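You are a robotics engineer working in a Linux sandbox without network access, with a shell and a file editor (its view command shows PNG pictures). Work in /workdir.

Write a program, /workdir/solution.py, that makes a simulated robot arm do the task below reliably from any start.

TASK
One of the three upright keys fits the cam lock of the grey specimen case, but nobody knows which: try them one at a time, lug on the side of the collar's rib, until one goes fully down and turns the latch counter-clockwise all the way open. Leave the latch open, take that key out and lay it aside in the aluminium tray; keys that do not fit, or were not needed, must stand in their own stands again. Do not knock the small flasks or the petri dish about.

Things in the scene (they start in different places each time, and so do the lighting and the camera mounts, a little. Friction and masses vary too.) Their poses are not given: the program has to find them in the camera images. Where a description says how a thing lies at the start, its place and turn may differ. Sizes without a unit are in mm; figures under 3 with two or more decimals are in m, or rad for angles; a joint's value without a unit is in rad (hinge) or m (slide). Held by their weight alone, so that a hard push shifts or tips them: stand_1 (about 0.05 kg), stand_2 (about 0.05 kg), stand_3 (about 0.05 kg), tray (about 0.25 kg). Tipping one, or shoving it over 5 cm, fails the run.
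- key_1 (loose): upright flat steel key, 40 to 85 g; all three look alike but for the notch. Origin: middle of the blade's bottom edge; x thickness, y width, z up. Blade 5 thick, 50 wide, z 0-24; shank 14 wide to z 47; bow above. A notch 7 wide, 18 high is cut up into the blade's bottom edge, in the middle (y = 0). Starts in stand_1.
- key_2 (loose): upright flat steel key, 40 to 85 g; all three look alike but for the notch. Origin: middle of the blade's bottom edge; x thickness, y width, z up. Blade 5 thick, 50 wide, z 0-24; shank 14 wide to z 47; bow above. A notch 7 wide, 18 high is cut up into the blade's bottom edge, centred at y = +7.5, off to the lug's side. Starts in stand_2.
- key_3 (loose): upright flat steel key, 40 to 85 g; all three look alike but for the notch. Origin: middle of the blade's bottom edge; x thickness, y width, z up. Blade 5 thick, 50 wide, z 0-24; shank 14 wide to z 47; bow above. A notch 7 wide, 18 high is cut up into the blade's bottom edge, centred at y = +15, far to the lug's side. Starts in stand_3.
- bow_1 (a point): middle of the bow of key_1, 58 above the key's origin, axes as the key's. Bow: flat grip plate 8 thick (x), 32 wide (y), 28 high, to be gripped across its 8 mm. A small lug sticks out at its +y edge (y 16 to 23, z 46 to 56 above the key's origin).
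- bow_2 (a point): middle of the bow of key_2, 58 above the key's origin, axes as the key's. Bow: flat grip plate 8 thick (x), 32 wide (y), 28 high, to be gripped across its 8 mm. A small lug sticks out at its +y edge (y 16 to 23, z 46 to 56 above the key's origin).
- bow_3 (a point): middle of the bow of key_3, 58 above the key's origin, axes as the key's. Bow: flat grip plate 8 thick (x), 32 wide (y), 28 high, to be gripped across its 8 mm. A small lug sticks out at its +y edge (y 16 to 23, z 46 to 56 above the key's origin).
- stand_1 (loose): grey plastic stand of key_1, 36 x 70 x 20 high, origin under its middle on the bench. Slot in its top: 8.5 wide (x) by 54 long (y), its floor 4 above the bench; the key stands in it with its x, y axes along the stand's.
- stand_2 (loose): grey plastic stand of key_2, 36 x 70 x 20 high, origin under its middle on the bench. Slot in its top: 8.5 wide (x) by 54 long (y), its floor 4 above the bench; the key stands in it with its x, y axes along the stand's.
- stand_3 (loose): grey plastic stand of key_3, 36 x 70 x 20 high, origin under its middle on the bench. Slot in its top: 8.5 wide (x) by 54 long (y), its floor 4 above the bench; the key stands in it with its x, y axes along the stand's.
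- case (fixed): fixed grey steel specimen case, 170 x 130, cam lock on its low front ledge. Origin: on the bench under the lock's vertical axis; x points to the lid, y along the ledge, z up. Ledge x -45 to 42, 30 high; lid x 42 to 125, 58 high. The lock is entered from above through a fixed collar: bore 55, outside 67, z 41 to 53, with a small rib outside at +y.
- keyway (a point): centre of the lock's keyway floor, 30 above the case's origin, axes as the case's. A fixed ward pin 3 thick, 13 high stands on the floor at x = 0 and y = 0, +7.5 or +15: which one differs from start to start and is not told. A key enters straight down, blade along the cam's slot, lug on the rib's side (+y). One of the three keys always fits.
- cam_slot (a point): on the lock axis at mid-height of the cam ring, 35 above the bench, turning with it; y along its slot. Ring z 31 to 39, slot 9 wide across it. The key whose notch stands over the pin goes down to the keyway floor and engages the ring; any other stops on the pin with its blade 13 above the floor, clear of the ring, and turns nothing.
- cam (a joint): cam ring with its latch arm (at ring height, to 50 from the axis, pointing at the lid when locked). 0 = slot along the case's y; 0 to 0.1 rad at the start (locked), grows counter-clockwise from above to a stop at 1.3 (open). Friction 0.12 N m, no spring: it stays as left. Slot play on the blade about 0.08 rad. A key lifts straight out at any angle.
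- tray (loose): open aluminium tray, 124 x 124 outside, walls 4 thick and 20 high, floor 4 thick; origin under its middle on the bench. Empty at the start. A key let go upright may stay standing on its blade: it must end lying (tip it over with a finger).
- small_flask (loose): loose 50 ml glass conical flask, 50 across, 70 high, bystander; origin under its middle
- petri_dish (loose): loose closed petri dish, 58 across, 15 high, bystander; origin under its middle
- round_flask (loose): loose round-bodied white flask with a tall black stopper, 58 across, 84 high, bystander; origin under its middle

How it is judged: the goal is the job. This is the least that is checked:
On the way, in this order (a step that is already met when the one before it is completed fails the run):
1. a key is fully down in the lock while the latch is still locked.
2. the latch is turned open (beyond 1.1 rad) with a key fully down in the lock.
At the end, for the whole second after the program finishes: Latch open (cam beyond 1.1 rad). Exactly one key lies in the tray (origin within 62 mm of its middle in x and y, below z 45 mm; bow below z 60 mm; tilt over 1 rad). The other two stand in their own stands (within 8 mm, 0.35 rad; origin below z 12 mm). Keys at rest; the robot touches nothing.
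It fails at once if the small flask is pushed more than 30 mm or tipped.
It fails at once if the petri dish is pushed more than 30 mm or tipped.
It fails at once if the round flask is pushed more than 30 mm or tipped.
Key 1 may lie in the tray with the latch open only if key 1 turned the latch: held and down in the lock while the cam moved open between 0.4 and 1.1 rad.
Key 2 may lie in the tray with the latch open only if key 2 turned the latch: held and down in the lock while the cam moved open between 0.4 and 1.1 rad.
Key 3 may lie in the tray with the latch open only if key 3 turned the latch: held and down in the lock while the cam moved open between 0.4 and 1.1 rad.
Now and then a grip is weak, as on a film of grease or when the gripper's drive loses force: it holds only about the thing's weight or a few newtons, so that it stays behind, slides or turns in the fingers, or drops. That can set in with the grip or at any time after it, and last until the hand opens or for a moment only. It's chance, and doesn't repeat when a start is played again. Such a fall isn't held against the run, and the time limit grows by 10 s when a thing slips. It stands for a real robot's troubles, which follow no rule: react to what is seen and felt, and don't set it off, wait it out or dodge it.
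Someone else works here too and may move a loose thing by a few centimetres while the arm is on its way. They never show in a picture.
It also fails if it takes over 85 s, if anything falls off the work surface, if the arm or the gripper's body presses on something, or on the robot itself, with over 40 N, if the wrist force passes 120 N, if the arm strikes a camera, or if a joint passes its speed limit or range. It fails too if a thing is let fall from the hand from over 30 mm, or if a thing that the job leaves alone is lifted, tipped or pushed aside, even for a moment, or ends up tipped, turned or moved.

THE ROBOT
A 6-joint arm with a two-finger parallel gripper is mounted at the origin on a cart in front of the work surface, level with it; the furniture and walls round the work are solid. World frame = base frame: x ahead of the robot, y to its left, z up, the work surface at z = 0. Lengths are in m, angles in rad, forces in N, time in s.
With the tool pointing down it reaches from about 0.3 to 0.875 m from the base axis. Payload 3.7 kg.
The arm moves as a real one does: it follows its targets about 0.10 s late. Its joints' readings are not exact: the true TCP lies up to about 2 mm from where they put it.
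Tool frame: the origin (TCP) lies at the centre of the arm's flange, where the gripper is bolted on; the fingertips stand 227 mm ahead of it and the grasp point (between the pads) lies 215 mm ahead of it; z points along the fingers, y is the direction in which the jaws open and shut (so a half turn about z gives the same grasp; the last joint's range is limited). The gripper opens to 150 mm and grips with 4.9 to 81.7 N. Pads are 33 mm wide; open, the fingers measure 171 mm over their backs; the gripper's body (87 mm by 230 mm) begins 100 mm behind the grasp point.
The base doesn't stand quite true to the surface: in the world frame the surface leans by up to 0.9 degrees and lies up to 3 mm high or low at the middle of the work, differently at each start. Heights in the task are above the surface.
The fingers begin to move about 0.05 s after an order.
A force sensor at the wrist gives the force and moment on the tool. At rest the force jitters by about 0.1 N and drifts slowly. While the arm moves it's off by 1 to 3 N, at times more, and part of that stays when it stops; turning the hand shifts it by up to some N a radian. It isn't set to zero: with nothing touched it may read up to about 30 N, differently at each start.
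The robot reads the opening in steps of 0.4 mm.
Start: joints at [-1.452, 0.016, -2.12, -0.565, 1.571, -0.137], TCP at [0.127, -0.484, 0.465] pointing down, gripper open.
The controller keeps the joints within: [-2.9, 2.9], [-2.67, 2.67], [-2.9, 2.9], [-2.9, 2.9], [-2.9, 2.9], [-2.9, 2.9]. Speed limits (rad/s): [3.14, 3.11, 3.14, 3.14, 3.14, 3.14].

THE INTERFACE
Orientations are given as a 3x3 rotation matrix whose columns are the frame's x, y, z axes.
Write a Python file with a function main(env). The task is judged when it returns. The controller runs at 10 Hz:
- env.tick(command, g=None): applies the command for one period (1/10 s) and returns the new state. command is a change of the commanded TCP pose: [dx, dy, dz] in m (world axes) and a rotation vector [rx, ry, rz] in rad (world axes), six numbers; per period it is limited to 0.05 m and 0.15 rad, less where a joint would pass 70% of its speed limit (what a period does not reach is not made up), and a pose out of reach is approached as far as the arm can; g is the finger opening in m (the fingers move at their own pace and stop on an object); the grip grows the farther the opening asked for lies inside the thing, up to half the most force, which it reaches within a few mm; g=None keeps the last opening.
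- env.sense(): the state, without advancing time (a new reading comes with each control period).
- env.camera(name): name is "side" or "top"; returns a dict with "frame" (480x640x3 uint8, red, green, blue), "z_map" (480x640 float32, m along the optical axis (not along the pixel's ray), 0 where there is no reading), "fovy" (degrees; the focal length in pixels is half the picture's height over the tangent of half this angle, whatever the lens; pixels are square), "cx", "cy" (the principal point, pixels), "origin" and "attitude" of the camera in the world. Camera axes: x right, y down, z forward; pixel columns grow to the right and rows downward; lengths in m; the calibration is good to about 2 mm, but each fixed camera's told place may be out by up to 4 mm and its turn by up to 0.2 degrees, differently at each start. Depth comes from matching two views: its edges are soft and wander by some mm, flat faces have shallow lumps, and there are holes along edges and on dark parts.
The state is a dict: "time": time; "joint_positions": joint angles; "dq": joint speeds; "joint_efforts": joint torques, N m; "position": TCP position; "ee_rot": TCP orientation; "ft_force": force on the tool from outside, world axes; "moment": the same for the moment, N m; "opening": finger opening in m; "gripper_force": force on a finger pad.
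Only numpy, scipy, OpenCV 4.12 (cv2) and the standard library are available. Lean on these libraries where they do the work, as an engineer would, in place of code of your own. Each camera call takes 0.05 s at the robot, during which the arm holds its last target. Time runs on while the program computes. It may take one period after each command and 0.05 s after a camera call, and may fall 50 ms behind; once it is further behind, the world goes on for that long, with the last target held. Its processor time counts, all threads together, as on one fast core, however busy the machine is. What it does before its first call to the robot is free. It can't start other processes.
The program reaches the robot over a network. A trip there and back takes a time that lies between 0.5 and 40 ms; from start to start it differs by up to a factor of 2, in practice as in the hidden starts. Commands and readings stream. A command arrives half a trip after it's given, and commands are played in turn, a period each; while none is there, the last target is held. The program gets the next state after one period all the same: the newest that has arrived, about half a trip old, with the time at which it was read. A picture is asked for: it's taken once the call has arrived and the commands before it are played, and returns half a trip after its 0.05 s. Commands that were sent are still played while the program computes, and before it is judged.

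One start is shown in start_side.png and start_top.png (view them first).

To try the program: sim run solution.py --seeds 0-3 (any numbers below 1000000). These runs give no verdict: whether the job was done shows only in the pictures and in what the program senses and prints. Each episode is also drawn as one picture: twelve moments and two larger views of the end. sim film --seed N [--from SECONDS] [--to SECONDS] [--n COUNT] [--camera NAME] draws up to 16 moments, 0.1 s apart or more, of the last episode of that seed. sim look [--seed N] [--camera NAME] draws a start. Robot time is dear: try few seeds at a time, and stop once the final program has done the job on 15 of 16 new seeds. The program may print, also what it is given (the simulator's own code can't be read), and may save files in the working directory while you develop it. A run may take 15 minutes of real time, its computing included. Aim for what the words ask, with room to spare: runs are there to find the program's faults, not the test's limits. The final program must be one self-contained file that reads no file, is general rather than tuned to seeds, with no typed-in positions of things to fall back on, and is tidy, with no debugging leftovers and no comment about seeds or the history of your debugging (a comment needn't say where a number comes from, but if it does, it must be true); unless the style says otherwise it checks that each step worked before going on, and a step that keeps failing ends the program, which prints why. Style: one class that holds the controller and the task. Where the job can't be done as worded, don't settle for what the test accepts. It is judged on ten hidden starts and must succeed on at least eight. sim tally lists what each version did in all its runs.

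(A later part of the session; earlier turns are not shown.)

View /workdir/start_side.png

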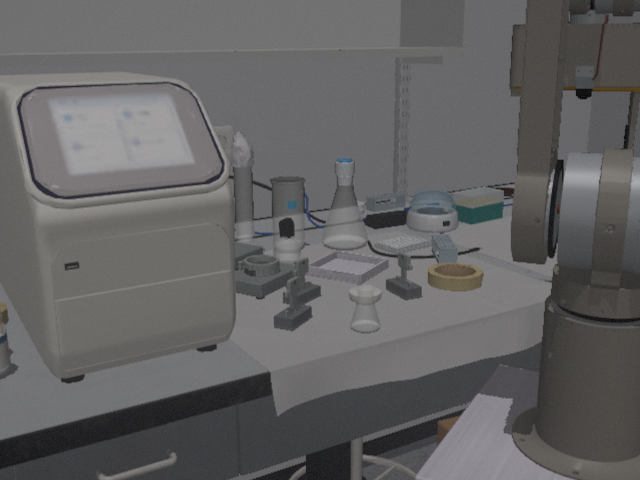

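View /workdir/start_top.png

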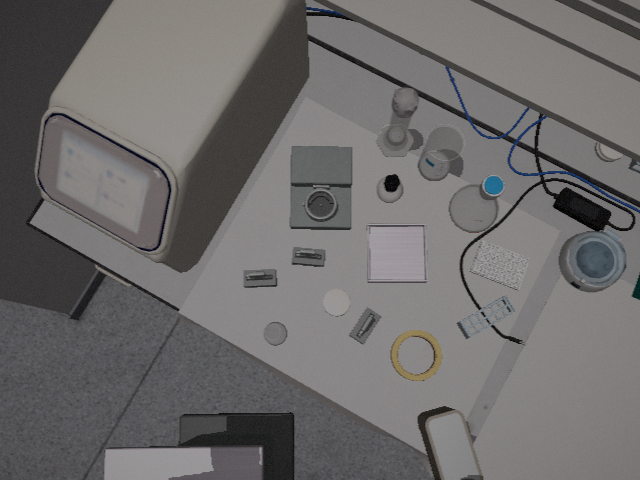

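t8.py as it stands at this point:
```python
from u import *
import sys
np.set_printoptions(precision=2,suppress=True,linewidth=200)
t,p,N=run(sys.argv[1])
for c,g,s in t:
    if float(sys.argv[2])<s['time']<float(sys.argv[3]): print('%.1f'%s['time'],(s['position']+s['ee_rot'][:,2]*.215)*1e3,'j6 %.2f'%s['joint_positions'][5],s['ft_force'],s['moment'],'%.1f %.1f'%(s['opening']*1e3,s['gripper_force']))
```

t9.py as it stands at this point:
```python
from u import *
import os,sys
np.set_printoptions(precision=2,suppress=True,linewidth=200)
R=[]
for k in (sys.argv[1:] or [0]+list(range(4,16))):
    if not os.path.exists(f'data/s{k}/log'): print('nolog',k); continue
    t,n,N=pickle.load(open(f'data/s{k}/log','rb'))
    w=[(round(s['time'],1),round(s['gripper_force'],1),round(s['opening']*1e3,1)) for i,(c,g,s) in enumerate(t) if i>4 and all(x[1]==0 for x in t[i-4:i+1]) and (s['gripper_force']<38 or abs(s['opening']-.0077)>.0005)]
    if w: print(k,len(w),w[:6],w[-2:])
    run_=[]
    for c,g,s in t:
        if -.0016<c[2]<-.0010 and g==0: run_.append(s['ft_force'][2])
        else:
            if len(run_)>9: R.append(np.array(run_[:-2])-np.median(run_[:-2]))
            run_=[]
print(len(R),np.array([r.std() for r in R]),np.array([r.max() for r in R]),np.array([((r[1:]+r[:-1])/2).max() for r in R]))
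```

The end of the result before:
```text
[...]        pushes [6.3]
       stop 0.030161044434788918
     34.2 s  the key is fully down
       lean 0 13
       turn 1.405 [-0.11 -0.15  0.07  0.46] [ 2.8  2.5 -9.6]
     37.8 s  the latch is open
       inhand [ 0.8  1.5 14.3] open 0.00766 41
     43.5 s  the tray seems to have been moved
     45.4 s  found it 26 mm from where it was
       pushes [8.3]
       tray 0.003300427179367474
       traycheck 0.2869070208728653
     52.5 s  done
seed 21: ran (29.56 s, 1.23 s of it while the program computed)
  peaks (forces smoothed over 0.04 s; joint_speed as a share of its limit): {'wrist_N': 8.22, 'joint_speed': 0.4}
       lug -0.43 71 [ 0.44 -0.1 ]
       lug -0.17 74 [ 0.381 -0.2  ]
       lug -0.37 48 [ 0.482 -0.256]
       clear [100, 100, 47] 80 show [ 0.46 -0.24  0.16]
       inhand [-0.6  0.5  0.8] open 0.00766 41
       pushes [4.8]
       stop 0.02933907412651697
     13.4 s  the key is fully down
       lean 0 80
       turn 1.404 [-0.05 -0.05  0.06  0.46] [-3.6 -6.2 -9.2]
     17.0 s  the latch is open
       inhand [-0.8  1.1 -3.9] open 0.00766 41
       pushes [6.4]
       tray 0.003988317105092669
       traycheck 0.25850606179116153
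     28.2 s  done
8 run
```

```bash
cd /workdir; cat > ends.py <<'E'
import cv2,numpy as np,glob,sys,os
T=[]
for k in sys.argv[1:]:
    f=max(glob.glob(f'pics/film_*_{k}.png'),key=os.path.getmtime); im=cv2.imread(f)
    a=cv2.resize(im[790:1050,150:450],None,fx=1.6,fy=1.6); b=cv2.resize(im[880:1000,780:1080],None,fx=1.6,fy=1.6)
    t=np.clip(np.vstack([a,b])*1.45,0,255).astype(np.uint8); cv2.putText(t,k,(5,25),0,.9,(0,0,255),2); T.append(t)
while len(T)%4: T.append(T[0]*0)
cv2.imwrite('pics/ends.png',np.vstack([np.hstack(T[i:i+4]) for i in range(0,len(T),4)]))
E
python3 ends.py 12 13 16 17 18 19 20 21; sim film --seed 17 --from 41.5 --to 45.2 --n 8 --camera side
```

View /workdir/pics/ends.png

View /workdir/pics/part_17_0.png

```text
picture: /workdir/pics/part_1_17.png
```

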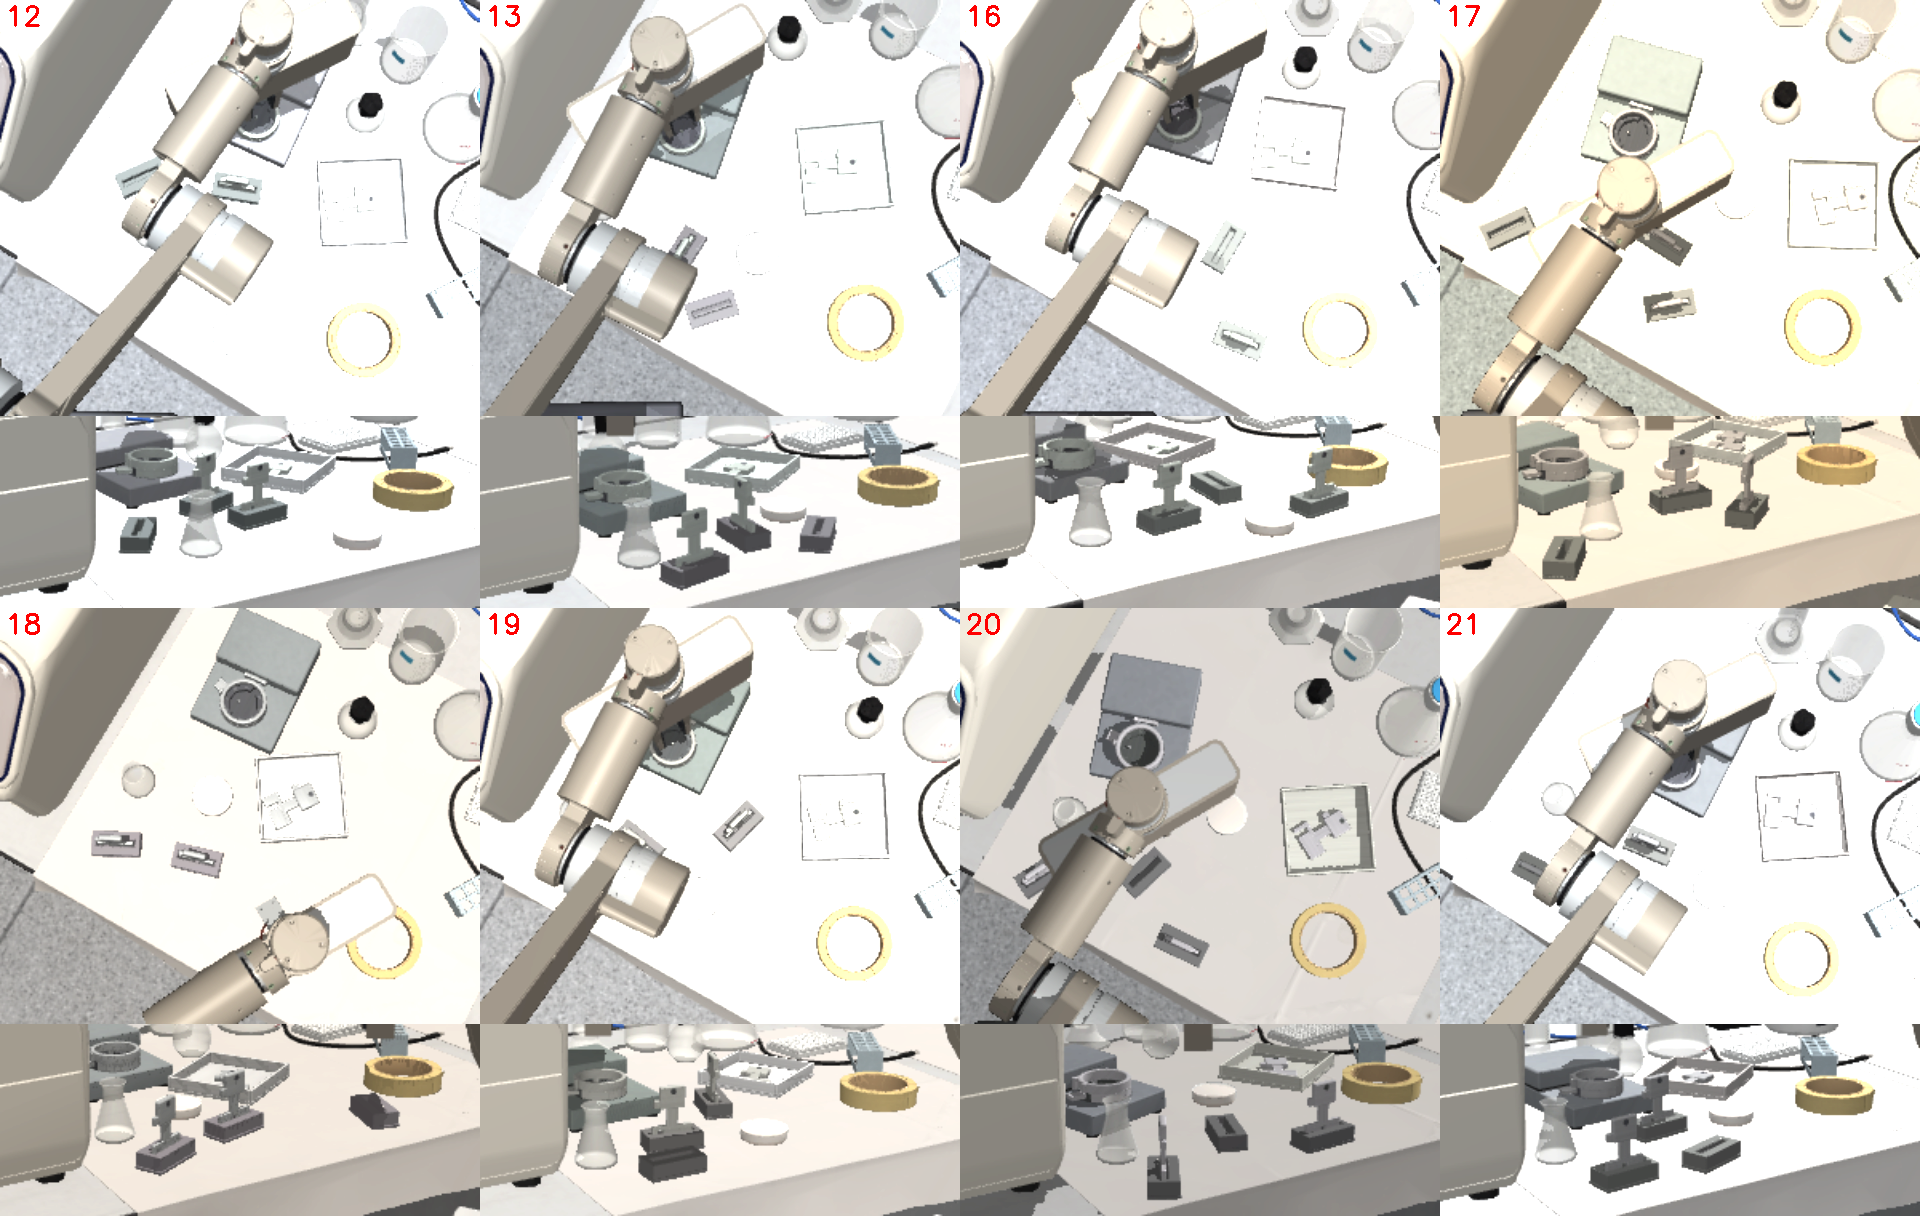

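```text
The path /workdir/pics/part_17_0.png does not exist. Please provide a valid path.
```

View /workdir/pics/part_1_17.png

```bash
cd /workdir; python3 t8.py 17 41.5 45.5; python3 t9.py 12 13 16 17 18 19 20 21 | head -3
```

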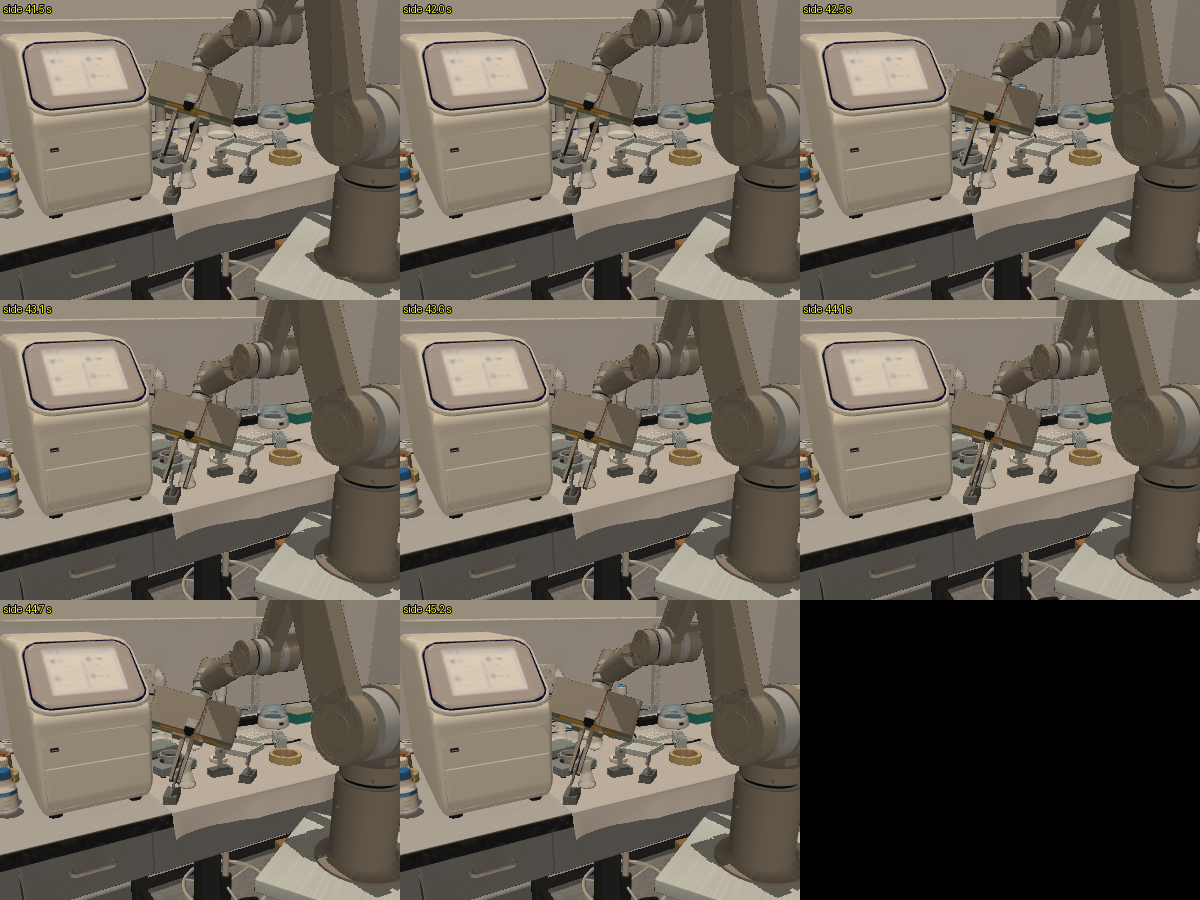

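```text
41.5 [457.53 -52.49 125.38] j6 0.39 [14.66  2.3  -4.38] [-0.62  0.21  0.37] 44.0 0.0
41.6 [457.65 -52.38 125.5 ] j6 0.39 [14.48  2.27 -4.2 ] [-0.62  0.2   0.36] 44.0 0.0
41.7 [457.72 -52.26 125.59] j6 0.39 [14.49  2.35 -4.43] [-0.61  0.19  0.37] 44.0 0.0
41.8 [457.7  -52.24 125.77] j6 0.39 [14.53  2.39 -4.44] [-0.61  0.2   0.35] 44.0 0.0
41.9 [457.71 -52.38 126.17] j6 0.39 [14.39  2.56 -4.93] [-0.61  0.2   0.36] 44.0 0.0
42.2 [457.78 -52.57 126.59] j6 0.39 [14.62  2.83 -4.36] [-0.59  0.2   0.37] 44.0 0.0
42.3 [458.67 -53.23 124.89] j6 0.39 [15.79  2.19 -3.84] [-0.57  0.2   0.38] 44.0 0.0
42.4 [458.62 -53.33 117.69] j6 0.39 [14.46  1.41 -4.11] [-0.59  0.21  0.37] 44.0 0.0
42.5 [458.08 -53.01 106.57] j6 0.39 [16.43  2.62 -3.89] [-0.6   0.22  0.39] 44.0 0.0
42.6 [457.84 -52.85  93.74] j6 0.39 [15.63  4.92 -4.05] [-0.6   0.19  0.38] 44.0 0.0
42.7 [457.57 -52.69  80.52] j6 0.39 [16.13  3.31 -5.87] [-0.62  0.2   0.39] 44.0 0.0
42.8 [457.24 -52.48  68.57] j6 0.39 [13.87  2.28 -4.81] [-0.65  0.2   0.35] 44.0 0.0
42.9 [456.94 -52.29  59.54] j6 0.39 [14.41  2.62 -4.91] [-0.65  0.2   0.38] 44.0 0.0
43.0 [456.96 -52.3   54.78] j6 0.39 [14.63  1.94 -4.83] [-0.66  0.2   0.38] 44.0 0.0
43.1 [457.45 -52.6   54.14] j6 0.39 [15.1   2.25 -3.97] [-0.62  0.2   0.37] 44.0 0.0
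43.2 [457.69 -52.73  54.24] j6 0.39 [14.91  2.28 -4.23] [-0.61  0.21  0.38] 44.0 0.0
43.3 [457.78 -52.73  54.29] j6 0.39 [14.79  2.15 -4.54] [-0.61  0.21  0.37] 44.0 0.0
43.4 [457.88 -52.69  54.34] j6 0.39 [14.83  2.09 -4.36] [-0.61  0.2   0.38] 44.0 0.0
43.5 [457.82 -52.55  54.31] j6 0.39 [14.9   2.24 -4.48] [-0.61  0.2   0.38] 44.0 0.0
43.6 [457.65 -52.29  54.  ] j6 0.39 [14.71  1.96 -4.67] [-0.61  0.21  0.38] 44.0 0.0
43.7 [457.45 -52.11  53.57] j6 0.39 [14.89  2.   -4.41] [-0.61  0.2   0.38] 44.0 0.0
43.8 [457.3  -52.01  53.22] j6 0.39 [14.84  2.1  -4.37] [-0.61  0.2   0.38] 41.0 0.0
43.9 [457.29 -51.99  53.2 ] j6 0.39 [14.86  2.19 -4.26] [-0.61  0.22  0.39] 26.0 0.0
44.0 [457.32 -51.97  53.21] j6 0.39 [14.98  2.13 -3.94] [-0.56  0.18  0.34] 8.8 0.1
44.1 [457.33 -51.97  53.22] j6 0.39 [14.99  1.92 -3.99] [-0.59  0.2   0.36] 7.7 40.8
44.2 [457.33 -51.97  53.21] j6 0.39 [15.13  1.75 -3.97] [-0.61  0.19  0.37] 7.7 40.8
44.3 [457.32 -51.96  53.21] j6 0.39 [15.04  1.86 -3.99] [-0.6   0.19  0.37] 7.7 40.8
44.4 [456.61 -51.53  53.64] j6 0.39 [14.97  2.19 -5.52] [-0.7   0.2   0.38] 7.7 40.8
44.5 [456.33 -51.35  56.39] j6 0.39 [14.88  1.79 -5.17] [-0.71  0.24  0.41] 7.7 40.8
44.6 [457.07 -51.81  60.33] j6 0.39 [14.55  3.02 -5.22] [-0.68  0.22  0.39] 7.7 40.8
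44.7 [457.54 -52.11  62.91] j6 0.39 [14.52  2.13 -4.78] [-0.66  0.23  0.41] 7.7 40.8
44.8 [457.23 -51.91  63.75] j6 0.39 [14.98  1.88 -5.53] [-0.69  0.19  0.38] 7.7 40.8
44.9 [456.56 -51.53  66.6 ] j6 0.39 [13.95  2.38 -6.16] [-0.71  0.2   0.39] 7.7 40.8
45.0 [456.88 -51.75  73.73] j6 0.39 [15.54  2.11 -4.57] [-0.69  0.2   0.38] 7.7 40.8
45.1 [457.94 -52.41  81.19] j6 0.39 [14.25  2.54 -4.56] [-0.63  0.2   0.36] 7.7 40.8
45.2 [457.55 -52.23  84.82] j6 0.39 [14.59  1.99 -5.51] [-0.71  0.2   0.39] 7.7 40.8
45.3 [455.83 -51.29  91.49] j6 0.39 [15.44  1.99 -7.88] [-0.76  0.19  0.39] 7.7 40.8
45.4 [455.64 -51.39 108.49] j6 0.39 [13.62  1.5  -5.67] [-0.72  0.2   0.39] 8.0 9.7
17 1 [(45.4, 9.7, 8.0)] [(45.4, 9.7, 8.0)]
18 202 [(7.3, 26.7, 8.0), (7.5, 26.5, 8.0), (7.5, 26.5, 8.0), (7.7, 26.5, 8.0), (7.8, 26.5, 8.0), (7.8, 26.5, 8.0)] [(28.1, 26.5, 8.0), (28.2, 26.5, 8.0)]
25 [0.21 0.24 0.29 0.3  0.21 0.17 0.21 0.31 0.22 0.27 0.2  0.22 0.39 0.18 0.24 0.27 0.16 0.15 0.2  0.26 0.22 0.22 0.2  0.33 0.24] [0.29 0.48 0.48 0.49 0.36 0.4  0.42 0.51 0.43 0.4  0.26 0.25 0.5  0.29 0.46 0.31 0.15 0.13 0.29 0.45 0.52 0.38 0.41 0.49 0.5 ] [0.2  0.27 0.36 0.36 0.26 0.28 0.27 0.25 0.36 0.31 0.14 0.14 0.41 0.15 0.44 0.24 0.09 0.09 0.18 0.27 0.37 0.25 0.25 0.34 0.47]
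```

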